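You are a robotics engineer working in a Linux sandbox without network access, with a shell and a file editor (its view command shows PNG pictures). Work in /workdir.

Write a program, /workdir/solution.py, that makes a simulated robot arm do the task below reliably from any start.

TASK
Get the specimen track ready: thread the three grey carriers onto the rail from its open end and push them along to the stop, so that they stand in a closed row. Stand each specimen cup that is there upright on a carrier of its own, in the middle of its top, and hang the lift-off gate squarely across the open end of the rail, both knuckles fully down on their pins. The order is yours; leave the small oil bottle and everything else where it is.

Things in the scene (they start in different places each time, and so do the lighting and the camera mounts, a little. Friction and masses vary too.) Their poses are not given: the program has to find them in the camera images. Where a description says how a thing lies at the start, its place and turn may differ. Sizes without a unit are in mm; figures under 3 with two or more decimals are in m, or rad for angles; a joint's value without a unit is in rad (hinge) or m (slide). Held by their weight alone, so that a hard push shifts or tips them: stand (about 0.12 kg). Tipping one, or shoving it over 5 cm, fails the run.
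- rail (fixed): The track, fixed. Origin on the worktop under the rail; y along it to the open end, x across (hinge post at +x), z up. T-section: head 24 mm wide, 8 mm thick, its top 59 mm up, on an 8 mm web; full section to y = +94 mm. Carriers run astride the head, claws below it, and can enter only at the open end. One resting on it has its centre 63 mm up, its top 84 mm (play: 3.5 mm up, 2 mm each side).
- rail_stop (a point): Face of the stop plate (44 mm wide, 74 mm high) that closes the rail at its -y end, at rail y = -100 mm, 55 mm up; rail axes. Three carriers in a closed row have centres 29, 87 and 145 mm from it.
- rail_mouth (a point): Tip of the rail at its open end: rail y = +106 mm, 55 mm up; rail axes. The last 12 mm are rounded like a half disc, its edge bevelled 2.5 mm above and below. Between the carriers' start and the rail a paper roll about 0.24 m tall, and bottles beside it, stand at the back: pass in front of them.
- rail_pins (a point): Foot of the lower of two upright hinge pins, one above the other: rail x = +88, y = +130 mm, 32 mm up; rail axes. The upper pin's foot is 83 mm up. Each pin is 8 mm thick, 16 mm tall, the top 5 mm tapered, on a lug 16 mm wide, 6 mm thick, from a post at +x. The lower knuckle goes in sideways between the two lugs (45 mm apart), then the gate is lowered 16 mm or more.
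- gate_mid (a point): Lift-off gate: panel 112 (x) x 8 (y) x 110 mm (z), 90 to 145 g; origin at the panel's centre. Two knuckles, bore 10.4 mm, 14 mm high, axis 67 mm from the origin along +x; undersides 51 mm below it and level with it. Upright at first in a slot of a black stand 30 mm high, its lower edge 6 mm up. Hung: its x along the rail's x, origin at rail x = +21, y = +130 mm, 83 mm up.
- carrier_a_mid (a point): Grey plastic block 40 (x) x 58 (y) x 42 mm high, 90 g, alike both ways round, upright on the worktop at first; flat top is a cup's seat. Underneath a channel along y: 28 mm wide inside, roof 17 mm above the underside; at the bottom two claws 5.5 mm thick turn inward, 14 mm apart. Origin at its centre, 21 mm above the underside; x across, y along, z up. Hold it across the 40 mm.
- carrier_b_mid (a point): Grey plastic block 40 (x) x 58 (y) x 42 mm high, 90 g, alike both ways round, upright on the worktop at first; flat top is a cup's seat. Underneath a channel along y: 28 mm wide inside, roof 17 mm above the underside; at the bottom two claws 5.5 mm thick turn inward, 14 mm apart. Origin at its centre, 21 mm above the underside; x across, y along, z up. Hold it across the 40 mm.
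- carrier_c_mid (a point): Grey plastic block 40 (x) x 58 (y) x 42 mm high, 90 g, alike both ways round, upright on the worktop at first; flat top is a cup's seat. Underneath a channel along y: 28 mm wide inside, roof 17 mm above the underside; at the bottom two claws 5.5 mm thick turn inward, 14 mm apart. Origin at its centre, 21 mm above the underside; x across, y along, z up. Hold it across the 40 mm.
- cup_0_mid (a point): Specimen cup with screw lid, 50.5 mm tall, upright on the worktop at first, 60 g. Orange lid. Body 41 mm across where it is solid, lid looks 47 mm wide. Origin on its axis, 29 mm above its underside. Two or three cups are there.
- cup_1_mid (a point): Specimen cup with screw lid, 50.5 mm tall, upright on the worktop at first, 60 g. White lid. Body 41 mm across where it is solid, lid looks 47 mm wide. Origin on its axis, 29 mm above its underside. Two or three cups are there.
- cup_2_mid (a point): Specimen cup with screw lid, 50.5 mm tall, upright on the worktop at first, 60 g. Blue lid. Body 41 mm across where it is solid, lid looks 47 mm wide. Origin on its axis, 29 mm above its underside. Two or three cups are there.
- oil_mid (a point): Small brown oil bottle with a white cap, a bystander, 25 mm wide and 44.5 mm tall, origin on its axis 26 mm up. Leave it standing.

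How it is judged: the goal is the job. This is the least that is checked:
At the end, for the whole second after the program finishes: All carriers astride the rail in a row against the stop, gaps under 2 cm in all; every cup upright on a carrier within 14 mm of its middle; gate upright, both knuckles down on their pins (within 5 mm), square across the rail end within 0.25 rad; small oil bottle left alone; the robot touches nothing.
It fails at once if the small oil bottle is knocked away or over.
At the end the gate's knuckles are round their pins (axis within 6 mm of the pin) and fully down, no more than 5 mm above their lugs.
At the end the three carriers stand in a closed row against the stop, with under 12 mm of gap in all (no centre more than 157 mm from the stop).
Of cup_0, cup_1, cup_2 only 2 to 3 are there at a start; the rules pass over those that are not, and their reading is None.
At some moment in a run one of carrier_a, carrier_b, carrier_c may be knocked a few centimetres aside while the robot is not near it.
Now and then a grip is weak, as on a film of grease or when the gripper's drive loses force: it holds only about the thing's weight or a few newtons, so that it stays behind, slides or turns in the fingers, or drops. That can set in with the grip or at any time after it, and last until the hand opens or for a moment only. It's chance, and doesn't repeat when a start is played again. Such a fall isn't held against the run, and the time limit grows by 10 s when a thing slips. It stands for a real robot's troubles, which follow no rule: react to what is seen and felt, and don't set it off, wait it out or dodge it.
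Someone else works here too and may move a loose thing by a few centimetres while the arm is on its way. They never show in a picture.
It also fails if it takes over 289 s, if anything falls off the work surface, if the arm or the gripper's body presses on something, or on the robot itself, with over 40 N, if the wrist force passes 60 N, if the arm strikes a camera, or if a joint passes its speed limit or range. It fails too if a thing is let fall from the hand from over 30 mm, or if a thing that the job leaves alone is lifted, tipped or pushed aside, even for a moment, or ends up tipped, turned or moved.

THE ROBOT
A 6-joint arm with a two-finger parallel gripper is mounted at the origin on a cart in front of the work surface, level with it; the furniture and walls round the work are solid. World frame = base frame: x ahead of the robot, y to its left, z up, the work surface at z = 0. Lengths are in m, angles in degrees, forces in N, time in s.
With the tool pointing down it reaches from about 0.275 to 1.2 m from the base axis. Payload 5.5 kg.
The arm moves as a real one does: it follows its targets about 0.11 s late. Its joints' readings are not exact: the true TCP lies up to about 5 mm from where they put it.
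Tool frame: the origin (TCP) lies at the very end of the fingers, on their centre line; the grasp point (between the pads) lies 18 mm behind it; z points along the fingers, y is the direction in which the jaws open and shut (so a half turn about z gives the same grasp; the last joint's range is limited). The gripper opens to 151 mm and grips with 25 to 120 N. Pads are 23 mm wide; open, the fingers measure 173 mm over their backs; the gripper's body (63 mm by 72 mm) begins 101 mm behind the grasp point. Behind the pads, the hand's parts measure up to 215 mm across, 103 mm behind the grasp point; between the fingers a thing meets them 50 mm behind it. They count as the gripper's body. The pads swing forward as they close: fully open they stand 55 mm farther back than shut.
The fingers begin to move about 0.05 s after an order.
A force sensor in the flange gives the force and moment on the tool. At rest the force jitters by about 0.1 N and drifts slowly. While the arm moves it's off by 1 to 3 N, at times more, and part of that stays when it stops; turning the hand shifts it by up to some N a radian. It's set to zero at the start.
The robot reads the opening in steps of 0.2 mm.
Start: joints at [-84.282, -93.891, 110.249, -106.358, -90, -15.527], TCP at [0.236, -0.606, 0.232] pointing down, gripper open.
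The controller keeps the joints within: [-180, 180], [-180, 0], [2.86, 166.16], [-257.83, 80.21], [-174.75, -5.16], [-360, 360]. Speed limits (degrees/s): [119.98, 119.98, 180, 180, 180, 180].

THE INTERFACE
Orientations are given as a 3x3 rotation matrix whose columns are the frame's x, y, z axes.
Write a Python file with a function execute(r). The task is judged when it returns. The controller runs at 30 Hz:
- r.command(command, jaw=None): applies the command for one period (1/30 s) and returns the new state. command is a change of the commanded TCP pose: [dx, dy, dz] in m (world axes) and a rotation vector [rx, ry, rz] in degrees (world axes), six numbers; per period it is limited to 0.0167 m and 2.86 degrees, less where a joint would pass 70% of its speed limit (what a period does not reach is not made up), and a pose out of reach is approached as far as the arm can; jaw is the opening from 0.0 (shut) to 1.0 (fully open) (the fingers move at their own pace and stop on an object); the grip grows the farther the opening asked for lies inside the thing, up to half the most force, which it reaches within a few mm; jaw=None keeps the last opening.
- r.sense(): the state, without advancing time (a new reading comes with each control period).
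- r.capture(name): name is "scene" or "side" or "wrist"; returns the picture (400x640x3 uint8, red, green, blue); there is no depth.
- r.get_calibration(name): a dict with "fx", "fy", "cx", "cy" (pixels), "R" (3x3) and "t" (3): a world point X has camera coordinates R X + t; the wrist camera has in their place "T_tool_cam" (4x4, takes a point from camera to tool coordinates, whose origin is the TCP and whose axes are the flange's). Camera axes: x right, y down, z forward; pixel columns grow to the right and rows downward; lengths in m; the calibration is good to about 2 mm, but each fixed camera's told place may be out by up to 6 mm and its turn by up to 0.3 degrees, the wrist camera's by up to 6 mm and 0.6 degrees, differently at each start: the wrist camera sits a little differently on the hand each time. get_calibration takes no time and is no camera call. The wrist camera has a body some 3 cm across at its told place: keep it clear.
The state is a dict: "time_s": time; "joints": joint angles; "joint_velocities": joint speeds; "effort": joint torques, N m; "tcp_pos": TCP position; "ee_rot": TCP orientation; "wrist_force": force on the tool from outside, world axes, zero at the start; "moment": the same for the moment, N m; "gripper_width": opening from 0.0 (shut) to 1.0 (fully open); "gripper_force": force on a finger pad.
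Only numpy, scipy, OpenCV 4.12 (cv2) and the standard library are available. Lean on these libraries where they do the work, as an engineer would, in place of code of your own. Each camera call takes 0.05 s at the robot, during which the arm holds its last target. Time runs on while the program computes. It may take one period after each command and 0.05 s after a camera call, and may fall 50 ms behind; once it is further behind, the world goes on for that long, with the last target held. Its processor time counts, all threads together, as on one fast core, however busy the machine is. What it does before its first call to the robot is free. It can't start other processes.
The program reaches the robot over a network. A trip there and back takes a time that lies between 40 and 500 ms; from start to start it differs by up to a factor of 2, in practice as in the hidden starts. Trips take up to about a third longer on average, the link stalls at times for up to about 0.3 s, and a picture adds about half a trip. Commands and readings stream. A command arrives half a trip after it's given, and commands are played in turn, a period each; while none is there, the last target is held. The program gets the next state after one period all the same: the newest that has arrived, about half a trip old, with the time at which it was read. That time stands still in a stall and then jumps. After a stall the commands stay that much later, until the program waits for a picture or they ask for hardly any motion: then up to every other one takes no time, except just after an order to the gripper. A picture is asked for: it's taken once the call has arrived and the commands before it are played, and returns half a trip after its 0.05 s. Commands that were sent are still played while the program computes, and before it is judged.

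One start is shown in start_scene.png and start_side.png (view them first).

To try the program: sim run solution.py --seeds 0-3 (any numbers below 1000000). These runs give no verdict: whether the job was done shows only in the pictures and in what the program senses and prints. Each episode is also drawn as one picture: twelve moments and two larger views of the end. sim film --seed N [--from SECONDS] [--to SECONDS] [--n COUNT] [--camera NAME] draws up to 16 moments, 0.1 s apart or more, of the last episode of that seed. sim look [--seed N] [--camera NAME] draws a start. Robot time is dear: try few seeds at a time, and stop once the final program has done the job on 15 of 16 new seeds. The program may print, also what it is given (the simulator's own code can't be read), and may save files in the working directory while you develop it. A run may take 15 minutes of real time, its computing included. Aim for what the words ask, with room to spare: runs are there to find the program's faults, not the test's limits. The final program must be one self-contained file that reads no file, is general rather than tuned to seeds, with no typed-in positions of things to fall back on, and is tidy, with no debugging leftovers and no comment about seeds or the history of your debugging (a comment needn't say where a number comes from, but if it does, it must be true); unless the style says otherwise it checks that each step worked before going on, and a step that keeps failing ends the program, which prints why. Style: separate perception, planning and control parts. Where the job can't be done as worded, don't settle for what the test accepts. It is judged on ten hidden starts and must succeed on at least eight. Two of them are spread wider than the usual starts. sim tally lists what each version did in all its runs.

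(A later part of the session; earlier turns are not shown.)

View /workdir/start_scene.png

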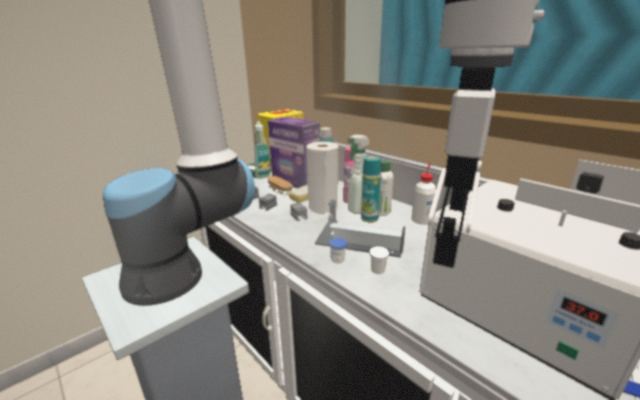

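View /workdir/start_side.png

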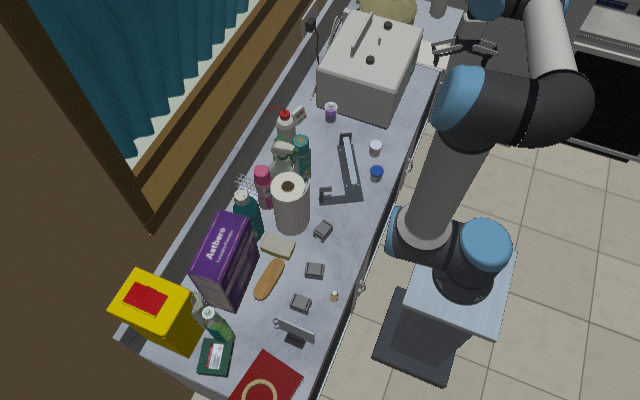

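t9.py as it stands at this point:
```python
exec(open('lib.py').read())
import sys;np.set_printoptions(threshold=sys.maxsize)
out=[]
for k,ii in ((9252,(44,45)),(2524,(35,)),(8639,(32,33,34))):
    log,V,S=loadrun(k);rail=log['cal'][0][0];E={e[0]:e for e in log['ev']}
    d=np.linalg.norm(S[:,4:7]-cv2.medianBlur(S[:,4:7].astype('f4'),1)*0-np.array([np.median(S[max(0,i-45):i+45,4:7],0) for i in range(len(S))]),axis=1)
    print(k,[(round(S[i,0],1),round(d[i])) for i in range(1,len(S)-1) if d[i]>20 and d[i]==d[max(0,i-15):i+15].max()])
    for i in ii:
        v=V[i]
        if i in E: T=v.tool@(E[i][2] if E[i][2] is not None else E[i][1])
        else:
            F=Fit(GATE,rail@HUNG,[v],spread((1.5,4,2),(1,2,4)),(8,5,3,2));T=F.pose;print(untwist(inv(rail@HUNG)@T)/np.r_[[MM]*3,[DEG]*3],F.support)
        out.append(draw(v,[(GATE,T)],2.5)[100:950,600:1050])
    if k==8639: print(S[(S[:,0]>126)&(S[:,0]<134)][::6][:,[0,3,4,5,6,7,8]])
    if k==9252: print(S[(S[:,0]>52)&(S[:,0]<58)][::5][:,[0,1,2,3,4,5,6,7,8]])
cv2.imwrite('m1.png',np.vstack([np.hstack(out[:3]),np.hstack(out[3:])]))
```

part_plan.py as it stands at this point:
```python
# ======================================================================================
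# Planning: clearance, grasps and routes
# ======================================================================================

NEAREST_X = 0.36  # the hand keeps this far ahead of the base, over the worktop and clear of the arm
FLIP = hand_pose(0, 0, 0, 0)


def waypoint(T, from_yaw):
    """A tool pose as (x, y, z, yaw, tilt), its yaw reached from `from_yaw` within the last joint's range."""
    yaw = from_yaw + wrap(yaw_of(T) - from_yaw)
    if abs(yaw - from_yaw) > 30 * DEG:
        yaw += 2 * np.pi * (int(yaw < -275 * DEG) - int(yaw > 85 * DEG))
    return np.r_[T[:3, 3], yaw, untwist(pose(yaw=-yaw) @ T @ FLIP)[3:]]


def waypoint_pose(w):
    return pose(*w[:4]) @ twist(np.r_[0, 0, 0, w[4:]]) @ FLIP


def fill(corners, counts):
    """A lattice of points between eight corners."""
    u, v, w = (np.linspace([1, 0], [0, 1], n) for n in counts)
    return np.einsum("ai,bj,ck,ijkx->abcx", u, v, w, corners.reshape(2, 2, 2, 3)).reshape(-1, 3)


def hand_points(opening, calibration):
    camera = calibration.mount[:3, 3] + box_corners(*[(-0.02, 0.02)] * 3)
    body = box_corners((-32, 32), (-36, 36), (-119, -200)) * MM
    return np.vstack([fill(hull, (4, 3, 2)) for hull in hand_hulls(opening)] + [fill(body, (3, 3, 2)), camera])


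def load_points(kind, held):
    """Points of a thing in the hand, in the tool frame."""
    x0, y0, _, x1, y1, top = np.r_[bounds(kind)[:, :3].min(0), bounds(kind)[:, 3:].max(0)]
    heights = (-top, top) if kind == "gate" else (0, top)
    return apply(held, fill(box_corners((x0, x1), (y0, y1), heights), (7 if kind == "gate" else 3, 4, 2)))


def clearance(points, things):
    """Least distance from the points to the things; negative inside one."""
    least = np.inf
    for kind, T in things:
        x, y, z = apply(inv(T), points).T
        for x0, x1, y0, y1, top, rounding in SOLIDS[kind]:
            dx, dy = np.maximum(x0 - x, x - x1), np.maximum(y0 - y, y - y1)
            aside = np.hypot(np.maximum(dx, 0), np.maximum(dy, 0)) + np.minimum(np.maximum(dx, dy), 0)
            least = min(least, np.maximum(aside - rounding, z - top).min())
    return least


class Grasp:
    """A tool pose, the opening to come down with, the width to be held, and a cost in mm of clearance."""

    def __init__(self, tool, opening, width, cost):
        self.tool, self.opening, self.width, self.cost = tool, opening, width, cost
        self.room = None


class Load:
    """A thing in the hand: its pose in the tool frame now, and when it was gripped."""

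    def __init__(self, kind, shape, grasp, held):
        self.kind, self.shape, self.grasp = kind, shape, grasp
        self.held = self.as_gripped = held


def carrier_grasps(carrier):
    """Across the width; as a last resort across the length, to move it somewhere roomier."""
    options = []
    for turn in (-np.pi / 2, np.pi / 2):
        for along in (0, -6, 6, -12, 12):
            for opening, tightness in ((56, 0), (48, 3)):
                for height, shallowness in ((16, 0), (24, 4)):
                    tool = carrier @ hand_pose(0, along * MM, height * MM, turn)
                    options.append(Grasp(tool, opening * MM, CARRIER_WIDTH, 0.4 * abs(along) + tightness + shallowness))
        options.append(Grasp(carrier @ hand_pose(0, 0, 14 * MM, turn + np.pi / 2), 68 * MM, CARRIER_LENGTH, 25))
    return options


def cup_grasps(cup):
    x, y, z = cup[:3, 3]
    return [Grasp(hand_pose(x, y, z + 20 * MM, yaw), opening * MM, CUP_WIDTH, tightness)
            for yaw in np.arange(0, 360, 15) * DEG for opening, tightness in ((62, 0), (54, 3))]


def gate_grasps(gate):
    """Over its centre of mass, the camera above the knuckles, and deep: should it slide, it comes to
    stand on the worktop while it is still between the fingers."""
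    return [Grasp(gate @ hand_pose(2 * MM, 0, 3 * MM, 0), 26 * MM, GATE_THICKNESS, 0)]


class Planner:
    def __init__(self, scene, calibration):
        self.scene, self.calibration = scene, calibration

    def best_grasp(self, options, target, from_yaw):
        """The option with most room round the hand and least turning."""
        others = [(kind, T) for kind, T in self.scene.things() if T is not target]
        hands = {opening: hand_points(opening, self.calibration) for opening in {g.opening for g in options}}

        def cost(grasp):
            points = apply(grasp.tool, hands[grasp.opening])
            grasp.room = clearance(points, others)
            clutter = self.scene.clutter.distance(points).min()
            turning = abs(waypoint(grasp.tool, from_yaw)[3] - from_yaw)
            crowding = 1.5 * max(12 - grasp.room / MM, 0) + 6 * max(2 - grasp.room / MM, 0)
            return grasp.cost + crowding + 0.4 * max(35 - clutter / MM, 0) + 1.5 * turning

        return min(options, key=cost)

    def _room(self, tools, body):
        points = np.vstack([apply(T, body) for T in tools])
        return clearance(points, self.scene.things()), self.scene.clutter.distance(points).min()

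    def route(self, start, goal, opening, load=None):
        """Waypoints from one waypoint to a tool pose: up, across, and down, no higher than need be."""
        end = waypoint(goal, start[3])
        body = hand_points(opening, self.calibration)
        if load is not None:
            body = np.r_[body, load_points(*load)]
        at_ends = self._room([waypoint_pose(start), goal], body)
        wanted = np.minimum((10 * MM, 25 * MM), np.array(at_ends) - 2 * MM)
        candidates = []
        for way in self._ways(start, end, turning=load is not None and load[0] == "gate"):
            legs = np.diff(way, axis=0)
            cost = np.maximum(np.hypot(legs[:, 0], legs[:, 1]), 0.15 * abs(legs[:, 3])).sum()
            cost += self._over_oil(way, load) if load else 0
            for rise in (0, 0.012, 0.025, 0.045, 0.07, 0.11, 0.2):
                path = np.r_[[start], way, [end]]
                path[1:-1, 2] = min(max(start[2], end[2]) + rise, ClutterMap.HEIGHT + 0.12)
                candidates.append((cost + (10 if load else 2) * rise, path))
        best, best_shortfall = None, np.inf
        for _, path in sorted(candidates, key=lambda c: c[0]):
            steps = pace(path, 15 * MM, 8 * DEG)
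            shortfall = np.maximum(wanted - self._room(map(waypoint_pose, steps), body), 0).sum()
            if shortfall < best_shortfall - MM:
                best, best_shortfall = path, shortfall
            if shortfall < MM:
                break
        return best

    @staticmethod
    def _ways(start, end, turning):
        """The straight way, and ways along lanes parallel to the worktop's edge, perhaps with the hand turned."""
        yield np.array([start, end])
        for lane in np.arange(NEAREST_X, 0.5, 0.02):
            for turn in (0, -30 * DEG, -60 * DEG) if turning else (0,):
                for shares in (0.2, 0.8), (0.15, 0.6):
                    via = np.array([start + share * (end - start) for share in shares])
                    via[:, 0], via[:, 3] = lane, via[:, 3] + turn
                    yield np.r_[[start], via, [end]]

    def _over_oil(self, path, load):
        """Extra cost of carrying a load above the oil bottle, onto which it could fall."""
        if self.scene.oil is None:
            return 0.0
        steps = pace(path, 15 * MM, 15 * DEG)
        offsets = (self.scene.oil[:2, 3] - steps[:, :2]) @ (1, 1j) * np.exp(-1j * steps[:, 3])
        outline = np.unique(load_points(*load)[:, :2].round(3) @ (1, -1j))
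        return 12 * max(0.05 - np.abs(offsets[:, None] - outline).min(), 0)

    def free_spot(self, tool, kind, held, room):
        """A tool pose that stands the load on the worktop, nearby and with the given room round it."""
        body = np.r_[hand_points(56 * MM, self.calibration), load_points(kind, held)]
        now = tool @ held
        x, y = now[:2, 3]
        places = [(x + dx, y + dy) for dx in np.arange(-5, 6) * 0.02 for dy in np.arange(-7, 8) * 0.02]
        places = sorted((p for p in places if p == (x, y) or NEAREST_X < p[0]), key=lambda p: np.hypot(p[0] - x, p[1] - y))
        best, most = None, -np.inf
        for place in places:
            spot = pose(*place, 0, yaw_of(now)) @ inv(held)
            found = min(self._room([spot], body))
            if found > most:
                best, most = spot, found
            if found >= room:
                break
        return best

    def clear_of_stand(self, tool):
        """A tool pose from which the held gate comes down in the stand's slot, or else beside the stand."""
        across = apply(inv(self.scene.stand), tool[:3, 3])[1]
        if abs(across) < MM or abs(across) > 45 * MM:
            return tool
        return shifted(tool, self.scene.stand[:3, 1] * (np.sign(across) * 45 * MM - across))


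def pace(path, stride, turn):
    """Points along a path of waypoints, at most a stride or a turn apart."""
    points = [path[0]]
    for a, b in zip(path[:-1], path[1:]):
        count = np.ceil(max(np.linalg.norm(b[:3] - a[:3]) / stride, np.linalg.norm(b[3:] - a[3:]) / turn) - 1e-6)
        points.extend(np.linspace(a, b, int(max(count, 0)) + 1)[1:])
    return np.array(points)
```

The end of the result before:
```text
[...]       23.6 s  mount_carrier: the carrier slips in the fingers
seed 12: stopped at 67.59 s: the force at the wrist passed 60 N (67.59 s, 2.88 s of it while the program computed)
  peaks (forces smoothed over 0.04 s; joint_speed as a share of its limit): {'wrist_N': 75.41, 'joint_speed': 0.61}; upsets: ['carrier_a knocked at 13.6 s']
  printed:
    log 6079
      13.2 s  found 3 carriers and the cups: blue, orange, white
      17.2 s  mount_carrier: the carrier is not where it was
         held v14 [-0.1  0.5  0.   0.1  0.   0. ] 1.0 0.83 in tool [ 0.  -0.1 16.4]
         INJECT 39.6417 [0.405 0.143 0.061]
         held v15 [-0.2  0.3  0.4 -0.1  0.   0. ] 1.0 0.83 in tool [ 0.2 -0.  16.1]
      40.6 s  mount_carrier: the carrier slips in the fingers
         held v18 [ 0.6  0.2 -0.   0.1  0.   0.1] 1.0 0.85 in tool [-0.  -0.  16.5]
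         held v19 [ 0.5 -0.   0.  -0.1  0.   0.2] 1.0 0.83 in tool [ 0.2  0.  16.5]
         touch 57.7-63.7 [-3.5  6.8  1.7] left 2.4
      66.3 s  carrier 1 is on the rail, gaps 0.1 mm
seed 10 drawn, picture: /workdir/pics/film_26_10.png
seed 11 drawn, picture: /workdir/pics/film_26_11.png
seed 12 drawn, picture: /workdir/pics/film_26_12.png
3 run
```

```bash
cd /workdir; sim film --seed 10 --from 48.5 --to 50.95 --n 4 --camera side; sim film --seed 12 --from 66.4 --to 67.6 --n 4 --camera scene; cat > t9.py <<'E'
exec(open('lib.py').read())
import sys;np.set_printoptions(threshold=sys.maxsize)
out=[]
for k,t in ((6560,47.8),(6079,64.3),(6745,22.3)):
    log,V,S=loadrun(k);print(k);print(S[(S[:,0]>t)][::4])
    if k==6745: out.append(draw(V[8],[]))
    if k==6560: out+=[draw(V[8],[]),draw(V[9],[])]
    if k==6079: out+=[draw(V[6],[])]
cv2.imwrite('m1.png',np.vstack([np.hstack(out[:2]),np.hstack(out[2:])]))
E
python3 t9.py; python3 -c "
import cv2,numpy as np
cv2.imwrite('m2.png',np.vstack([cv2.imread(f'pics/film_26_{k}.png')[675:] for k in (10,12,11)]))"
```

View /workdir/m2.png

View /workdir/m1.png

```text
picture: /workdir/pics/part_1_10.png
picture: /workdir/pics/part_2_12.png
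6560
[[  48.03  551.75 -252.5   201.26   -0.32   -0.64    0.37   63.95    0.    551.71 -252.47  201.25]
 [  48.2   551.75 -252.5   201.26   -0.19   -0.65    0.35   63.95    0.    547.57 -250.36  201.25]
 [  48.33  551.67 -252.48  201.26   -0.05   -0.71    0.07   56.87    0.    528.82 -240.78  201.21]
 [  48.47  547.78 -250.54  201.22    1.58   -0.31    0.43   55.99    0.    497.91 -224.68  201.15]
 [  48.59  532.62 -242.87  201.22    2.01   -1.46    0.22   55.99    0.    471.59 -203.39  201.09]
 [  48.73  504.16 -228.    201.29    0.     -1.8    -1.31   55.99    0.    461.16 -172.4   201.05]
 [  48.87  475.62 -206.07  201.27   -0.93   -1.91    0.58   55.99    0.    460.39 -135.49  201.03]
 [  49.    462.97 -176.55  201.18   -0.8    -1.14   -0.2    55.99    0.    460.81  -98.03  201.02]
 [  49.13  460.79 -140.63  201.15    0.04   -0.94    0.09   55.99    0.    464.1   -60.86  200.69]
 [  49.26  461.01 -105.58  201.07    0.1    -2.03    0.33   55.99    0.    470.17  -31.21  192.78]
 [  49.4   464.02  -66.27  200.68    0.05   -1.97    0.02   55.99    0.    473.38  -19.38  166.89]
 [  49.53  469.76  -35.96  193.87    0.46    0.      3.51   55.99    0.    473.7   -18.38  130.13]
 [  49.66  473.39  -21.93  172.66    0.65   -0.95    2.02   55.99    0.    473.74  -18.4    96.99]
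 [  49.79  474.08  -18.73  137.73   -0.24   -2.78    0.97   55.99    0.    473.76  -18.41   80.46]
 [  49.93  473.65  -18.36  101.74   -0.12   -1.74    0.46   55.99    0.    473.76  -18.41   78.04]
 [  50.06  473.33  -18.24   83.4     0.36   -1.78   -0.7    55.99    0.    473.76  -18.41   78.04]
 [  50.52  473.75  -18.41   78.04    0.02   -1.81    0.18   55.99    0.    473.76  -18.41   78.04]
 [  50.65  473.75  -18.41   78.04    0.01   -1.61    0.08   55.99    0.    476.33  -18.96   78.05]
 [  50.78  475.17  -18.68   77.96   -0.98   -1.49   -0.23   55.99    0.    492.75  -22.5    78.08]]
6079
[[  64.33  568.41 -300.44   61.63   -0.43    0.09   -0.13   48.91    0.    568.43 -300.45   75.29]
 [  64.47  568.24 -300.3    64.85    0.33   -0.01   -1.19   48.91    0.    568.41 -300.43   92.75]
 [  64.61  568.2  -300.26   76.43   -0.48    0.46   -1.29   48.91    0.    568.4  -300.42  104.01]
 [  64.73  568.43 -300.46   91.39   -0.12   -0.03    0.68   48.91    0.    568.4  -300.42  106.5 ]
 [  64.88  568.62 -300.62  103.78   -0.94   -0.4     0.79   48.91    0.    568.4  -300.41  107.55]
 [  65.01  568.53 -300.54  106.41   -0.46   -0.14    0.02   50.45    0.    568.39 -300.4   119.52]
 [  65.14  568.27 -300.31  108.08   -0.39    0.21   -1.19   63.95    0.    568.34 -300.33  149.45]
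 [  65.26  568.   -300.08  117.76    0.12   -0.08   -2.67   63.95    0.    566.24 -296.01  182.34]
 [  65.42  568.06 -299.97  151.21    0.46   -1.4    -1.23   63.95    0.    556.85 -276.58  198.9 ]
 [  65.55  565.75 -294.69  182.55    0.07   -1.83    0.73   63.95    0.    542.33 -246.48  201.3 ]
 [  65.67  556.9  -276.25  197.91    0.49   -2.19    1.27   63.95    0.    532.96 -227.05  201.28]
 [  65.82  542.28 -246.02  201.35   -0.71    0.83   -0.34   63.95    0.    530.89 -222.77  201.28]
 [  65.93  534.13 -229.22  201.49   -0.46    1.47    0.47   63.95    0.    530.87 -222.72  201.28]
 [  66.04  531.4  -223.67  201.4    -0.85    0.76    0.41   63.95    0.    530.87 -222.72  201.28]
 [  66.53  530.85 -222.72  201.28   -0.29   -0.13   -0.07   63.95    0.    530.68 -220.19  201.28]
 [  66.67  530.84 -222.52  201.28   -0.19   -0.57   -0.27   56.21    0.    529.36 -202.88  201.27]
 [  66.79  530.57 -218.7   201.27   -0.56   -1.5     0.29   55.99    0.    526.73 -168.17  201.26]
 [  66.94  528.97 -196.83  201.24   -1.94   -1.14    0.92   55.99    0.    523.74 -128.6   201.25]
 [  67.06  527.02 -169.92  201.25    0.22   -1.07    1.04   55.99    0.    520.75  -88.95  201.24]
 [  67.19  524.22 -131.58  201.31   -0.76   -0.46   -2.4    55.99    0.    517.77  -49.29  201.23]
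 [  67.34  520.85  -86.99  201.28    0.43   -1.65   -0.59   55.99    0.    514.87  -10.68  200.21]
 [  67.47  518.07  -49.82  201.27    0.38   -1.35    0.13   55.99    0.    512.85   16.47  188.26]]
6745
[[ 22.38 459.21 168.43  71.47  -1.95   3.82  -0.72  38.06  61.21 455.92 121.81  71.62]
 [ 22.52 457.65 147.51  71.56  -1.78   4.35  -1.14  38.06  61.21 454.14  95.28  71.64]
 [ 22.67 455.85 120.41  71.58  -2.86   2.07  -1.77  38.06  61.21 452.35  68.77  71.67]
 [ 22.79 454.21  95.66  71.6   -2.18   1.88  -0.15  38.06  61.22 450.56  42.27  71.68]
 [ 22.93 452.43  69.15  71.62  -1.5    1.92  -0.04  40.05   2.48 448.77  15.78  71.69]
 [ 23.06 450.69  42.65  71.66  -2.78   2.08   0.13  40.05   0.06 448.1    5.85  71.7 ]
 [ 23.19 449.01  17.34  71.71  -2.19  -0.84  -0.05  40.05   0.   448.1    5.85  71.7 ]
 [ 23.67 448.09   5.85  71.7   -1.75   1.79   0.16  40.05   0.   448.06   5.84  71.7 ]
 [ 23.81 448.08   5.85  71.69  -1.81   1.92  -0.    40.05   0.   444.74   5.84  71.71]
 [ 23.93 446.9    5.83  71.72  -1.13   1.81   0.03  40.05   0.   430.4    5.85  71.12]
 [ 24.07 438.11   5.79  71.58   0.2    1.69  -0.01  40.05   0.   413.79   5.86  63.68]
 [ 24.21 421.97   5.73  68.28  -2.11   1.25   0.7   40.05   0.   408.16   5.87  47.8 ]
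 [ 24.34 410.86   5.82  55.94  -2.69   1.23   0.3   40.05   0.   407.91   5.88  37.59]
 [ 24.47 408.12   5.91  42.84  -2.31   2.28  -0.26  40.05   0.   407.91   5.89  36.07]
 [ 24.61 410.49   4.68  39.28 -13.6    5.71  55.1   40.05  27.4  407.91   5.89  36.07]
 [ 24.74 411.27   4.39  39.3  -13.33   5.64  54.48  40.05  27.13 407.91   5.89  36.07]
 [ 24.86 411.32   4.38  39.3  -13.23   5.57  54.32  40.05  27.05 407.91   5.89  36.07]
 [ 25.01 411.32   4.37  39.3  -13.1    5.5   54.08  40.05  27.03 407.91   5.89  36.07]
 [ 25.13 411.32   4.38  39.3  -13.18   5.68  54.17  40.05  27.03 407.91   5.89  36.07]
 [ 25.27 411.32   4.38  39.3  -13.24   5.24  54.19  40.05  27.03 407.91   5.89  36.07]
 [ 25.4  411.32   4.38  39.3  -13.19   5.48  54.13  40.05  27.03 407.91   5.89  36.07]
 [ 25.54 411.32   4.37  39.29 -13.3    5.51  54.41  40.05  27.03 407.91   5.89  36.07]
 [ 25.67 411.32   4.38  39.29 -13.26   5.51  54.27  40.05  27.03 407.91   5.89  36.07]
 [ 25.81 411.32   4.37  39.29 -13.03   5.48  54.19  40.05  27.03 407.91   5.89  36.07]
 [ 25.93 411.32   4.38  39.3  -13.26   5.39  54.33  40.05  27.03 407.91   5.89  36.07]
 [ 26.07 411.32   4.37  39.3  -13.28   5.49  54.39  40.05  27.03 407.91   5.89  36.07]
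 [ 26.21 411.32   4.38  39.3  -13.15   5.57  54.26  40.05  27.03 407.91   5.89  36.07]
 [ 26.33 411.32   4.38  39.3  -13.29   5.3   54.28  40.05  27.03 407.91   5.89  36.07]
 [ 26.48 411.32   4.37  39.3  -13.26   5.5   54.27  40.05  27.03 407.91   5.89  36.07]
 [ 26.6  411.32   4.38  39.29 -13.29   5.48  54.14  40.05  27.03 407.85   5.91  35.63]
 [ 26.73 411.32   4.37  39.29 -13.2    5.5   54.64  40.05  27.13 407.43   6.1   32.61]]
```

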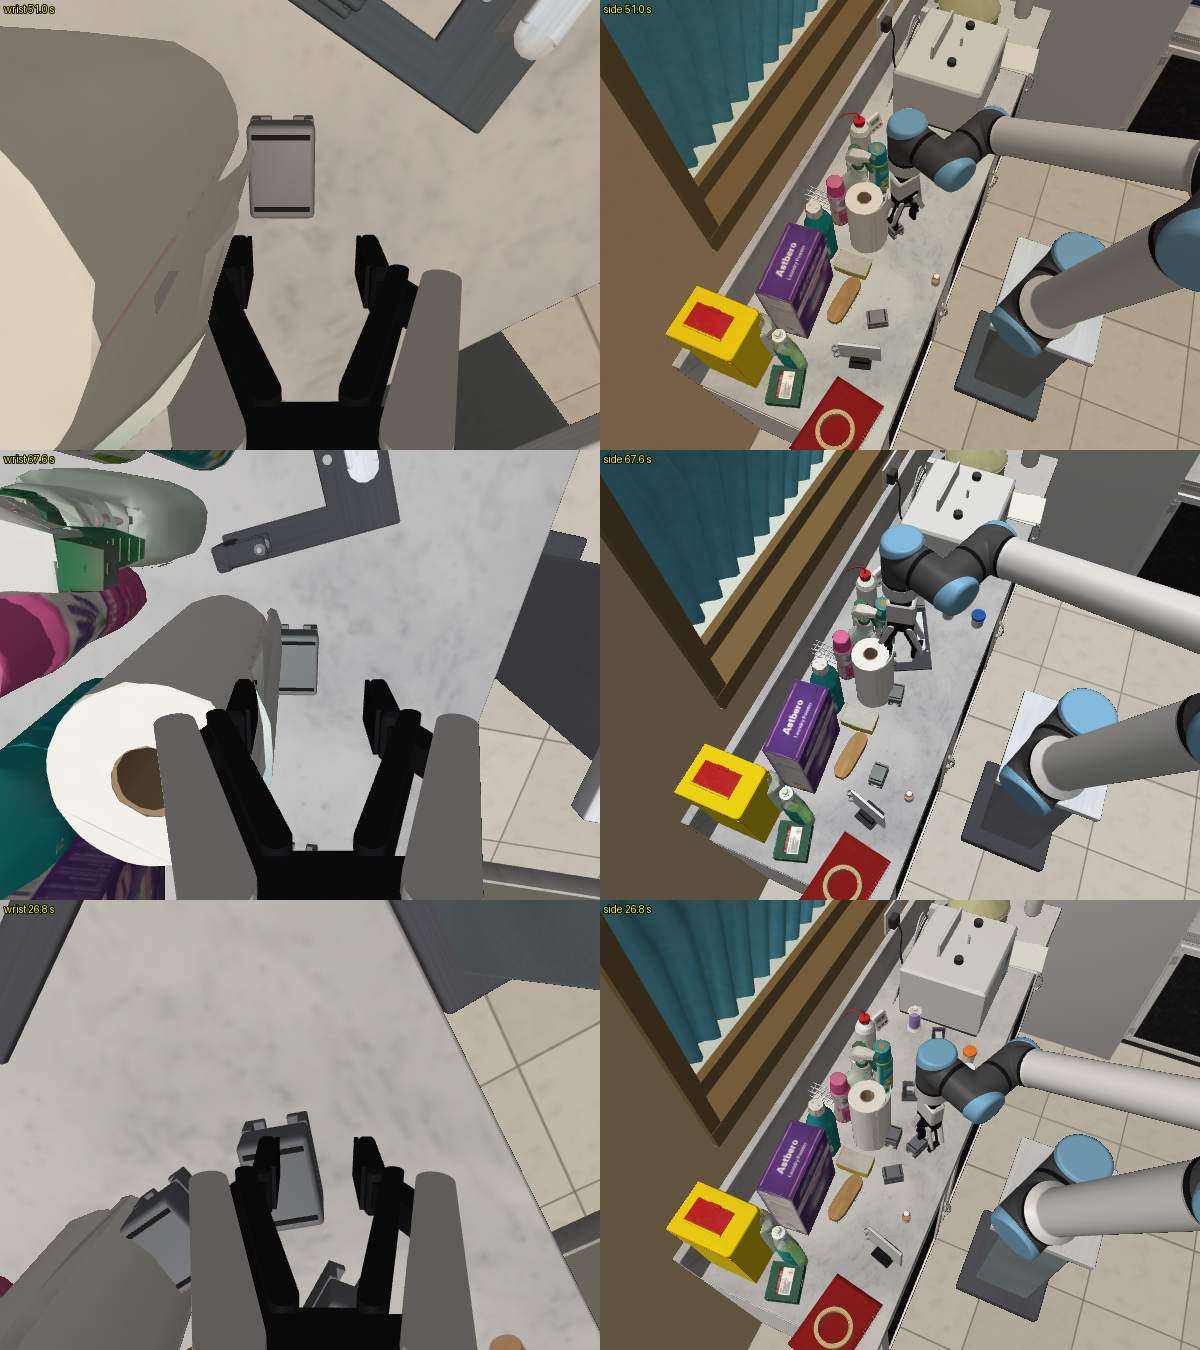

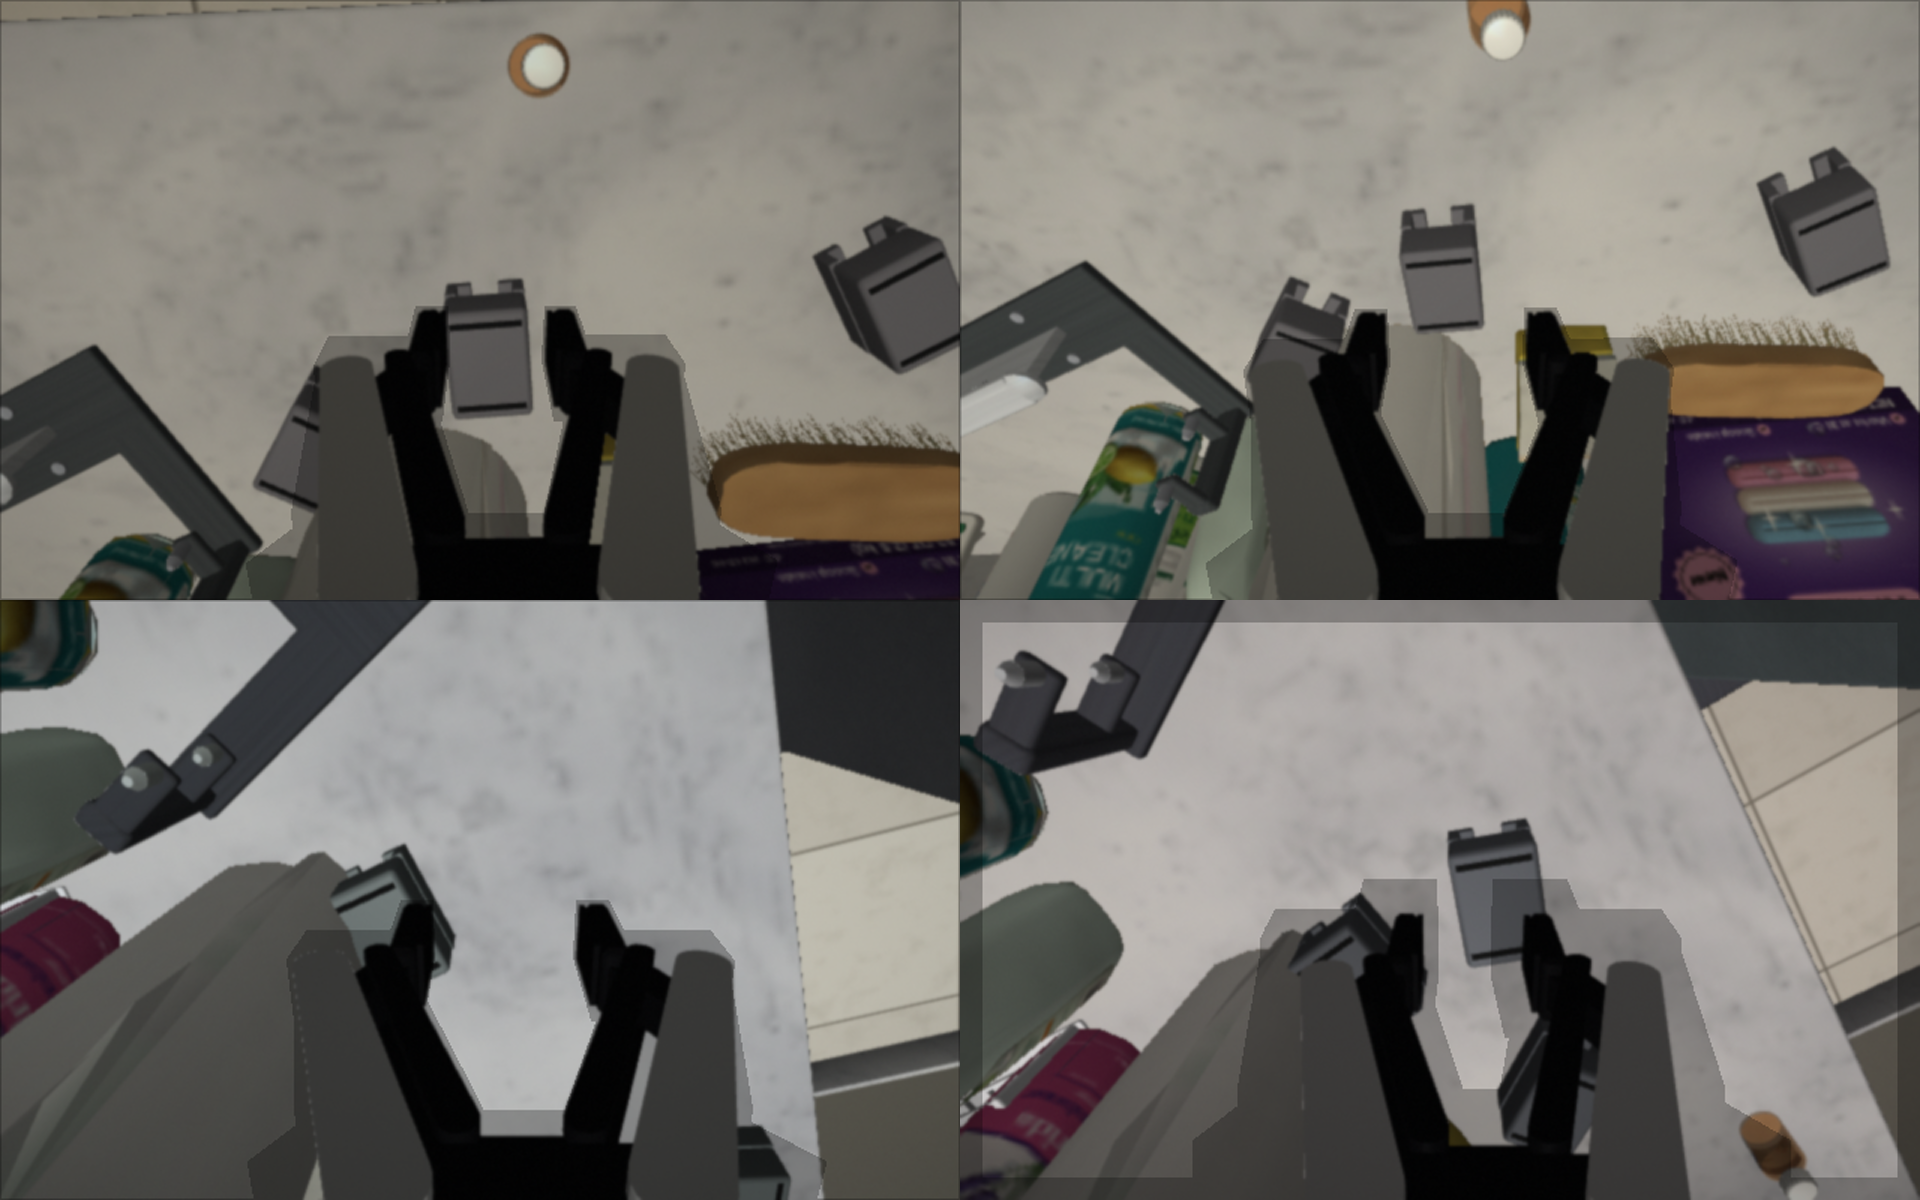

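```bash
cd /workdir; python3 - <<'E'
s=open('part_plan.py').read()
s=s.replace("""    return np.vstack([fill(hull, (4, 3, 2)) for hull in hand_hulls(opening)] + [fill(body, (3, 3, 2)), camera])""","""    flange = arc((0, 0), 46, -215, 0, 12)[:, :3] * MM
    return np.vstack([fill(hull, (4, 3, 2)) for hull in hand_hulls(opening)] + [fill(body, (3, 3, 2)), flange, camera])""")
a=s.index("class Grasp:");b=s.index("class Load:")
s=s[:a]+'''class Grasp:
    """A tool pose, the opening to come down with, the width to be held, and a cost in mm of clearance.

    A makeshift grasp serves only to move a thing to where a proper one is possible.
    """

    def __init__(self, tool, opening, width, cost, makeshift=False):
        self.tool, self.opening, self.width, self.cost, self.makeshift = tool, opening, width, cost, makeshift
        self.room = self.feasible = None


'''+s[b:]
a=s.index("def carrier_grasps(");b=s.index("def gate_grasps(")
s=s[:a]+'''def leaning(tool, angle):
    """A tool pose tipped about the jaws' axis through the middle of the pads."""
    pads = pose(z=-14 * MM)
    return tool @ pads @ twist((0, 0, 0, 0, angle * DEG, 0)) @ inv(pads)


def carrier_grasps(carrier):
    """Straight down across the width; failing that across the length, or leaning away from something tall."""
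    options = []
    for turn in (-np.pi / 2, np.pi / 2):
        for along in (0, -6, 6, -12, 12):
            for opening, tightness in ((56, 0), (48, 3)):
                for height, shallowness in ((16, 0), (24, 4)):
                    tool = carrier @ hand_pose(0, along * MM, height * MM, turn)
                    options.append(Grasp(tool, opening * MM, CARRIER_WIDTH, 0.4 * abs(along) + tightness + shallowness))
        for lean in (0, -15, 15, -27, 27):
            for offset in (-1, 0, 1):
                cost = 25 + 0.3 * abs(lean) + 2 * abs(offset)
                across = carrier @ hand_pose(0, offset * 14 * MM, 18 * MM, turn)
                lengthwise = carrier @ hand_pose(offset * 8 * MM, 0, 18 * MM, turn + np.pi / 2)
                options.append(Grasp(leaning(across, lean), 49 * MM, CARRIER_WIDTH, cost, makeshift=True))
                options.append(Grasp(leaning(lengthwise, lean), 67 * MM, CARRIER_LENGTH, cost, makeshift=True))
    return options


def cup_grasps(cup):
    x, y, z = cup[:3, 3]
    return [Grasp(leaning(hand_pose(x, y, z + 20 * MM, yaw), lean), opening * MM, CUP_WIDTH, cost)
            for yaw in np.arange(0, 360, 15) * DEG
            for opening, lean, cost in ((62, 0, 0), (54, 0, 3), (54, 14, 20), (54, -14, 20))]


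def cup_placings(seat, held):
    """The ways to stand a held cup on a seat."""
    return [Grasp(seat @ pose(yaw=yaw) @ inv(held), 54 * MM, CUP_WIDTH, 0) for yaw in np.arange(0, 360, 10) * DEG]


'''+s[b:]
a=s.index("        def cost(grasp):");b=s.index("        candidates = []")
s=s[:a]+'''        def cost(grasp):
            points = apply(grasp.tool, hands[grasp.opening])
            grasp.room = clearance(points, others)
            room, clutter = grasp.room / MM, self.scene.clutter.distance(points).min() / MM
            wrist = grasp.tool[:2, 3] - WRIST_TO_TCP * grasp.tool[:2, 2]
            grasp.feasible = room > 0 and clutter > 4 and np.linalg.norm(wrist) > NEAREST_WRIST
            crowding = 1.5 * max(12 - room, 0) + 6 * max(2 - room, 0)
            crowding += 0.3 * max(35 - clutter, 0) + 4 * max(13 - clutter, 0)
            turning = abs(waypoint(grasp.tool, from_yaw)[3] - from_yaw)
            return not grasp.feasible, grasp.cost + crowding + 1.5 * turning

        return min(options, key=cost)

    def _room(self, tools, body):
        """For each tool pose, the distance of the body to the known things and to the clutter."""
        points = np.array([apply(T, body) for T in tools])
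        return np.c_[clearance(points, self.scene.things()), self.scene.clutter.distance(points).min(1)]

    def route(self, start, goal, opening, load=None):
        """Waypoints from one waypoint to a tool pose: up, across, and down, no higher than need be."""
        end = waypoint(goal, start[3])
        body = hand_points(opening, self.calibration)
        if load is not None:
            body = np.r_[body, load_points(*load)]
        at_ends = self._room([waypoint_pose(start), goal], body) - 2 * MM
'''+s[b:]
s=s.replace("""            shortfall = np.maximum(wanted - self._room(map(waypoint_pose, steps), body), 0).sum()
""","""            from_ends = np.linalg.norm(steps[:, None, :2] - path[[0, -1], :2], axis=2)
            wanted = np.minimum((at_ends + 0.15 * from_ends[..., None]).min(1), self.MARGINS)
            shortfall = np.maximum(wanted - self._room(map(waypoint_pose, steps), body), 0).max(0).sum()
""")
s=s.replace("class Planner:\n","class Planner:\n    MARGINS = 10 * MM, 25 * MM  # on the way, from known things and from clutter; less where a route begins and ends\n\n")
s=s.replace('''    """Least distance from the points to the things; negative inside one."""
    least = np.inf
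    for kind, T in things:
        x, y, z = apply(inv(T), points).T
''','''    """Least distance from a set of points, or from each of several, to the things; negative inside one."""
    least = np.inf
    for kind, T in things:
        x, y, z = np.moveaxis(apply(inv(T), points), -1, 0)
''').replace("least = min(least, np.maximum(aside - rounding, z - top).min())","least = np.minimum(least, np.maximum(aside - rounding, z - top).min(-1))")
s=s.replace("FLIP = hand_pose","NEAREST_WRIST = 0.31  # from the base axis; nearer, the elbow comes close to its limit\nFLIP = hand_pose")
a=s.index("    def free_spot(");b=s.index("        now = tool @ held")
s=s[:a]+'''    def free_spot(self, tool, load, room):
        """A tool pose that stands the load on the worktop, nearby and with the given room round it."""
        held = load.held
        body = np.r_[hand_points(load.grasp.opening, self.calibration), load_points(load.kind, held)]
        if load.grasp.makeshift:
            body = np.r_[body, apply(carrier_grasps(held)[0].tool, hand_points(56 * MM, self.calibration)[:-8])]
'''+s[b:]
s=s.replace("found = min(self._room([spot], body))","found = self._room([spot], body).min()")
s=s.replace("""        places = sorted((p for p in places if p == (x, y) or NEAREST_X < p[0]), key=lambda p: np.hypot(p[0] - x, p[1] - y))
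""","""        wrist = -WRIST_TO_TCP * tool[:2, 2] + tool[:2, 3] - (x, y)
        places = [p for p in places if p == (x, y) or (p[0] > NEAREST_X and np.linalg.norm(p + wrist) > NEAREST_WRIST)]
        places.sort(key=lambda p: np.hypot(p[0] - x, p[1] - y))
""")
open('part_plan.py','w').write(s)
E
cat > t10.py <<'E'
exec(open('lib.py').read());exec(open('part_plan.py').read())
def scene_of(k):
    log,V,S=loadrun(k);cal=V[0].calibration
    rail,_=calibrate(cal,V[:5],RAIL,find_rail(V[0]));sc=Scene(rail)
    for v in V: v.refresh()
    for v in V[:6]: sc.note_loose_things(v)
    sc.note_gate(V[5]);sc.clutter=ClutterMap(V[:6],sc.things());return log,V,S,sc,Planner(sc,cal)
def desc(P,g):
    pts=apply(g.tool,hand_points(g.opening,P.calibration));return (pp(g.tool).round().tolist(),'tilt %.0f'%np.degrees(np.arccos(-g.tool[2,2]*.99999)),g.width,g.makeshift,bool(g.feasible),round(g.room*1000),round(float(P.scene.clutter.distance(pts).min()*1000)))
if __name__=='__main__':
  out=[]
  for k,i in ((6560,-1),(6079,11),(6745,5)):
    log,V,S,sc,P=scene_of(k)
    if k==6079:
        for v in V[7:13]: sc.note_loose_things(v)
    else: sc.note_loose_things(V[i])
    for c in sc.carriers:
        t=time.process_time();g=P.best_grasp(carrier_grasps(c),c,-1);print(k,pp(c).round(),desc(P,g),round(time.process_time()-t,3))
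    if k==6560:
        c=min(sc.carriers,key=lambda T:T[1,3])
        for x,y in ((478,-19),(485,-21),(490,-22),(495,-23)):
          for yaw in (yaw_of(V[-1].tool),yaw_of(V[-1].tool)+wrap(2*(yaw_of(c)+np.pi/2-yaw_of(V[-1].tool)))/4): print(x,round(yaw/DEG),round(sc.clutter.distance(apply(hand_pose(x*MM,y*MM,.078,yaw),hand_points(.056,P.calibration))).min()*1000))
    g=Grid((.42,-.25),(.72,.2),.0007);im=V[4].from_above(V[4].rgb,g,0)[0][:,:,::-1].astype('u1').copy()
    X=np.stack(np.meshgrid(np.arange(g.size[0])*g.cell+.42,np.arange(g.size[1])*g.cell-.25),-1);im[sc.clutter.distance(np.dstack([X,0*X[...,0]]))<0,2]+=50;out.append(im[::-1])
    # carriers all round the roll
    if k==6560:
      sc.carriers=[];bad=0;n=0;ms=0
      for y in np.arange(-.05,.12,.02):
        for yaw in np.arange(0,180,20)*DEG:
            x=.56
            while sc.clutter.distance(apply(pose(x,y,0,yaw),load_points('carrier',np.eye(4)))).min()<.004: x-=.002
            c=pose(x,y,0,yaw);g=P.best_grasp(carrier_grasps(c),c,-1);n+=1
            if not g.feasible: print('  infeasible',pp(c).round(),desc(P,g))
      print(n)
  cv2.imwrite('m1.png',np.hstack(out))
E
OMP_NUM_THREADS=1 python3 t10.py
```

View /workdir/m1.png

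```text
6560 [523. -27.  -0.  58.] ([521.0, -31.0, 18.0, -122.0], 'tilt 15', 0.058, True, True, 13, 26) 0.051
6560 [436. 177.  -0.  29.] ([436.0, 177.0, 16.0, -61.0], 'tilt 0', 0.04, False, True, 34, 31) 0.051
6560 [452. 268.   0. 120.] ([452.0, 268.0, 16.0, -150.0], 'tilt 0', 0.04, False, True, 21, 39) 0.051
478 -32 6
478 -32 6
485 -32 -3
485 -32 -3
490 -32 -9
490 -32 -9
495 -32 -15
495 -32 -15
  infeasible [540. -50.   0.  40.] ([543.0, -48.0, 18.0, -140.0], 'tilt 15', 0.058, True, False, -4, 13)
  infeasible [554. -50.   0.  60.] ([553.0, -51.0, 20.0, -120.0], 'tilt 27', 0.058, True, False, -8, 12)
  infeasible [560. -50.   0.  80.] ([559.0, -58.0, 18.0, -100.0], 'tilt 0', 0.058, True, False, 4, -6)
  infeasible [560. -50.   0. 100.] ([552.0, -51.0, 20.0, 10.0], 'tilt 27', 0.04, True, False, 14, -6)
  infeasible [502.  70.   0.  40.] ([498.0, 75.0, 16.0, 130.0], 'tilt 0', 0.04, False, False, 98, -3)
  infeasible [514.  70.   0. 140.] ([508.0, 75.0, 18.0, 140.0], 'tilt 0', 0.058, True, False, 110, -16)
  infeasible [518.  70.   0. 160.] ([516.0, 71.0, 20.0, -20.0], 'tilt 27', 0.058, True, False, 79, 3)
  infeasible [516.  90.   0.  20.] ([514.0, 89.0, 20.0, 20.0], 'tilt 27', 0.058, True, False, 72, -3)
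  infeasible [520.  90.   0.  40.] ([520.0, 90.0, 16.0, 130.0], 'tilt 0', 0.04, False, False, 114, -21)
  infeasible [518.  90.   0.  60.] ([511.0, 94.0, 20.0, -30.0], 'tilt 27', 0.04, True, False, 69, -3)
  infeasible [518.  90.   0. 120.] ([511.0, 86.0, 20.0, 30.0], 'tilt 27', 0.04, True, False, 71, -6)
  infeasible [518.  90.   0. 140.] ([522.0, 95.0, 16.0, -130.0], 'tilt 0', 0.04, False, False, 114, -22)
  infeasible [516. 110.   0.  20.] ([514.0, 109.0, 20.0, 20.0], 'tilt 27', 0.058, True, False, 74, -3)
  infeasible [512. 110.   0.  40.] ([507.0, 116.0, 20.0, -50.0], 'tilt 27', 0.04, True, False, 81, -12)
81
6079 [465. 278.   0.   2.] ([465.0, 278.0, 16.0, -88.0], 'tilt 0', 0.04, False, True, 20, 15) 0.055
6079 [377. 233.   0.  77.] ([377.0, 233.0, 16.0, -13.0], 'tilt 0', 0.04, False, True, 12, 42) 0.055
6079 [512.  21.   0.   8.] ([507.0, 21.0, 18.0, -172.0], 'tilt 15', 0.058, True, True, 38, 16) 0.054
6745 [464. 209.   0.  89.] ([458.0, 209.0, 16.0, 179.0], 'tilt 0', 0.04, False, True, 14, 33) 0.05
6745 [466. 127.   0. 125.] ([466.0, 127.0, 16.0, -145.0], 'tilt 0', 0.04, False, True, 21, 26) 0.051
6745 [472.  -0.   0.   5.] ([464.0, -1.0, 18.0, -175.0], 'tilt 0', 0.058, True, True, 26, 30) 0.049
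```

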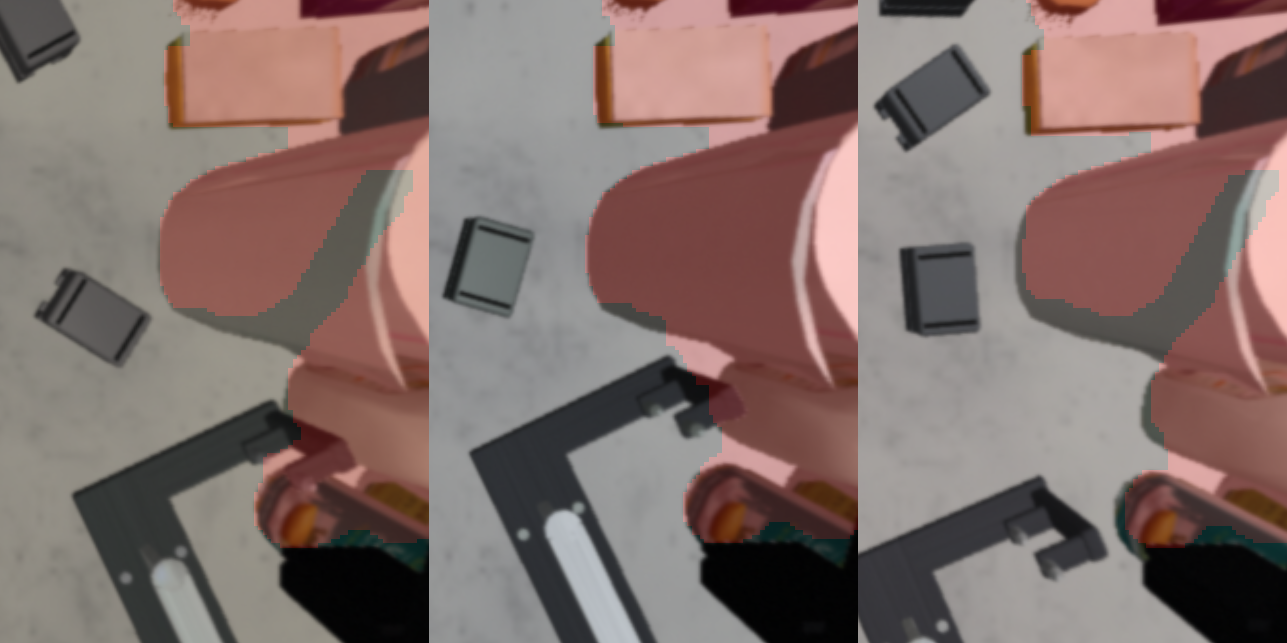

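```bash
cd /workdir; sed -i 's/for lean in (0, -15, 15, -27, 27):/for lean in (0, -14, 14, -26, 26, -37, 37):/; s/NEAREST_WRIST = 0.31/NEAREST_WRIST = 0.27/' part_plan.py; OMP_NUM_THREADS=1 python3 t10.py | grep infeas; cat > t11.py <<'E'
exec(open('t10.py').read().split("if __name__")[0])
out=[]
for k in (6745,6560):
  log,V,S,sc,P=scene_of(k);print(P.calibration.errors*1000,[round(Fit(RAIL,sc.rail,[v],spread((0,0,0),(0,0,0)),(2,)).support,2) for v in V[:5]])
  row=[]
  for v in V[:6]:
    im=v.from_above(v.rgb,sc.clutter.grid,0)[0][:,:,::-1].astype('u1').copy();im[sc.clutter._bare_worktop(v),1]+=40;row.append(cv2.resize(im[::-1][100:360,30:190],None,fx=2,fy=2))
  out.append(np.hstack(row))
cv2.imwrite('m1.png',np.vstack(out))
E
python3 t11.py
```

View /workdir/m1.png

```text
  infeasible [554. -50.   0.  60.] ([553.0, -52.0, 19.0, -120.0], 'tilt 26', 0.058, True, False, -9, 12)
  infeasible [560. -50.   0.  80.] ([559.0, -58.0, 18.0, -100.0], 'tilt 0', 0.058, True, False, 4, -6)
  infeasible [560. -50.   0. 100.] ([555.0, -51.0, 21.0, 10.0], 'tilt 37', 0.04, True, False, 18, -3)
  infeasible [502.  70.   0.  40.] ([498.0, 75.0, 16.0, 130.0], 'tilt 0', 0.04, False, False, 98, -3)
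  infeasible [514.  70.   0. 140.] ([508.0, 75.0, 18.0, 140.0], 'tilt 0', 0.058, True, False, 110, -16)
  infeasible [516.  90.   0.  20.] ([514.0, 89.0, 19.0, 20.0], 'tilt 26', 0.058, True, False, 73, -3)
  infeasible [520.  90.   0.  40.] ([520.0, 90.0, 16.0, 130.0], 'tilt 0', 0.04, False, False, 114, -21)
  infeasible [518.  90.   0.  60.] ([513.0, 93.0, 21.0, -30.0], 'tilt 37', 0.04, True, False, 60, 3)
  infeasible [518.  90.   0. 120.] ([513.0, 87.0, 21.0, 30.0], 'tilt 37', 0.04, True, False, 62, 3)
  infeasible [518.  90.   0. 140.] ([522.0, 95.0, 16.0, -130.0], 'tilt 0', 0.04, False, False, 114, -22)
  infeasible [512. 110.   0.  40.] ([508.0, 114.0, 21.0, -50.0], 'tilt 37', 0.04, True, False, 78, -6)
[-4.33 -5.86 -4.74  5.88 -9.69 -6.05 -1.43  0.8   0.26  4.08] [np.float64(0.96), np.float64(0.51), np.float64(0.95), np.float64(0.19), np.float64(0.18)]
[ 2.42 -1.71 -4.19  2.77  4.79  4.36  1.6  -0.42  4.52  3.51] [np.float64(0.94), np.float64(1.0), np.float64(1.0), np.float64(0.92), np.float64(0.98)]
```

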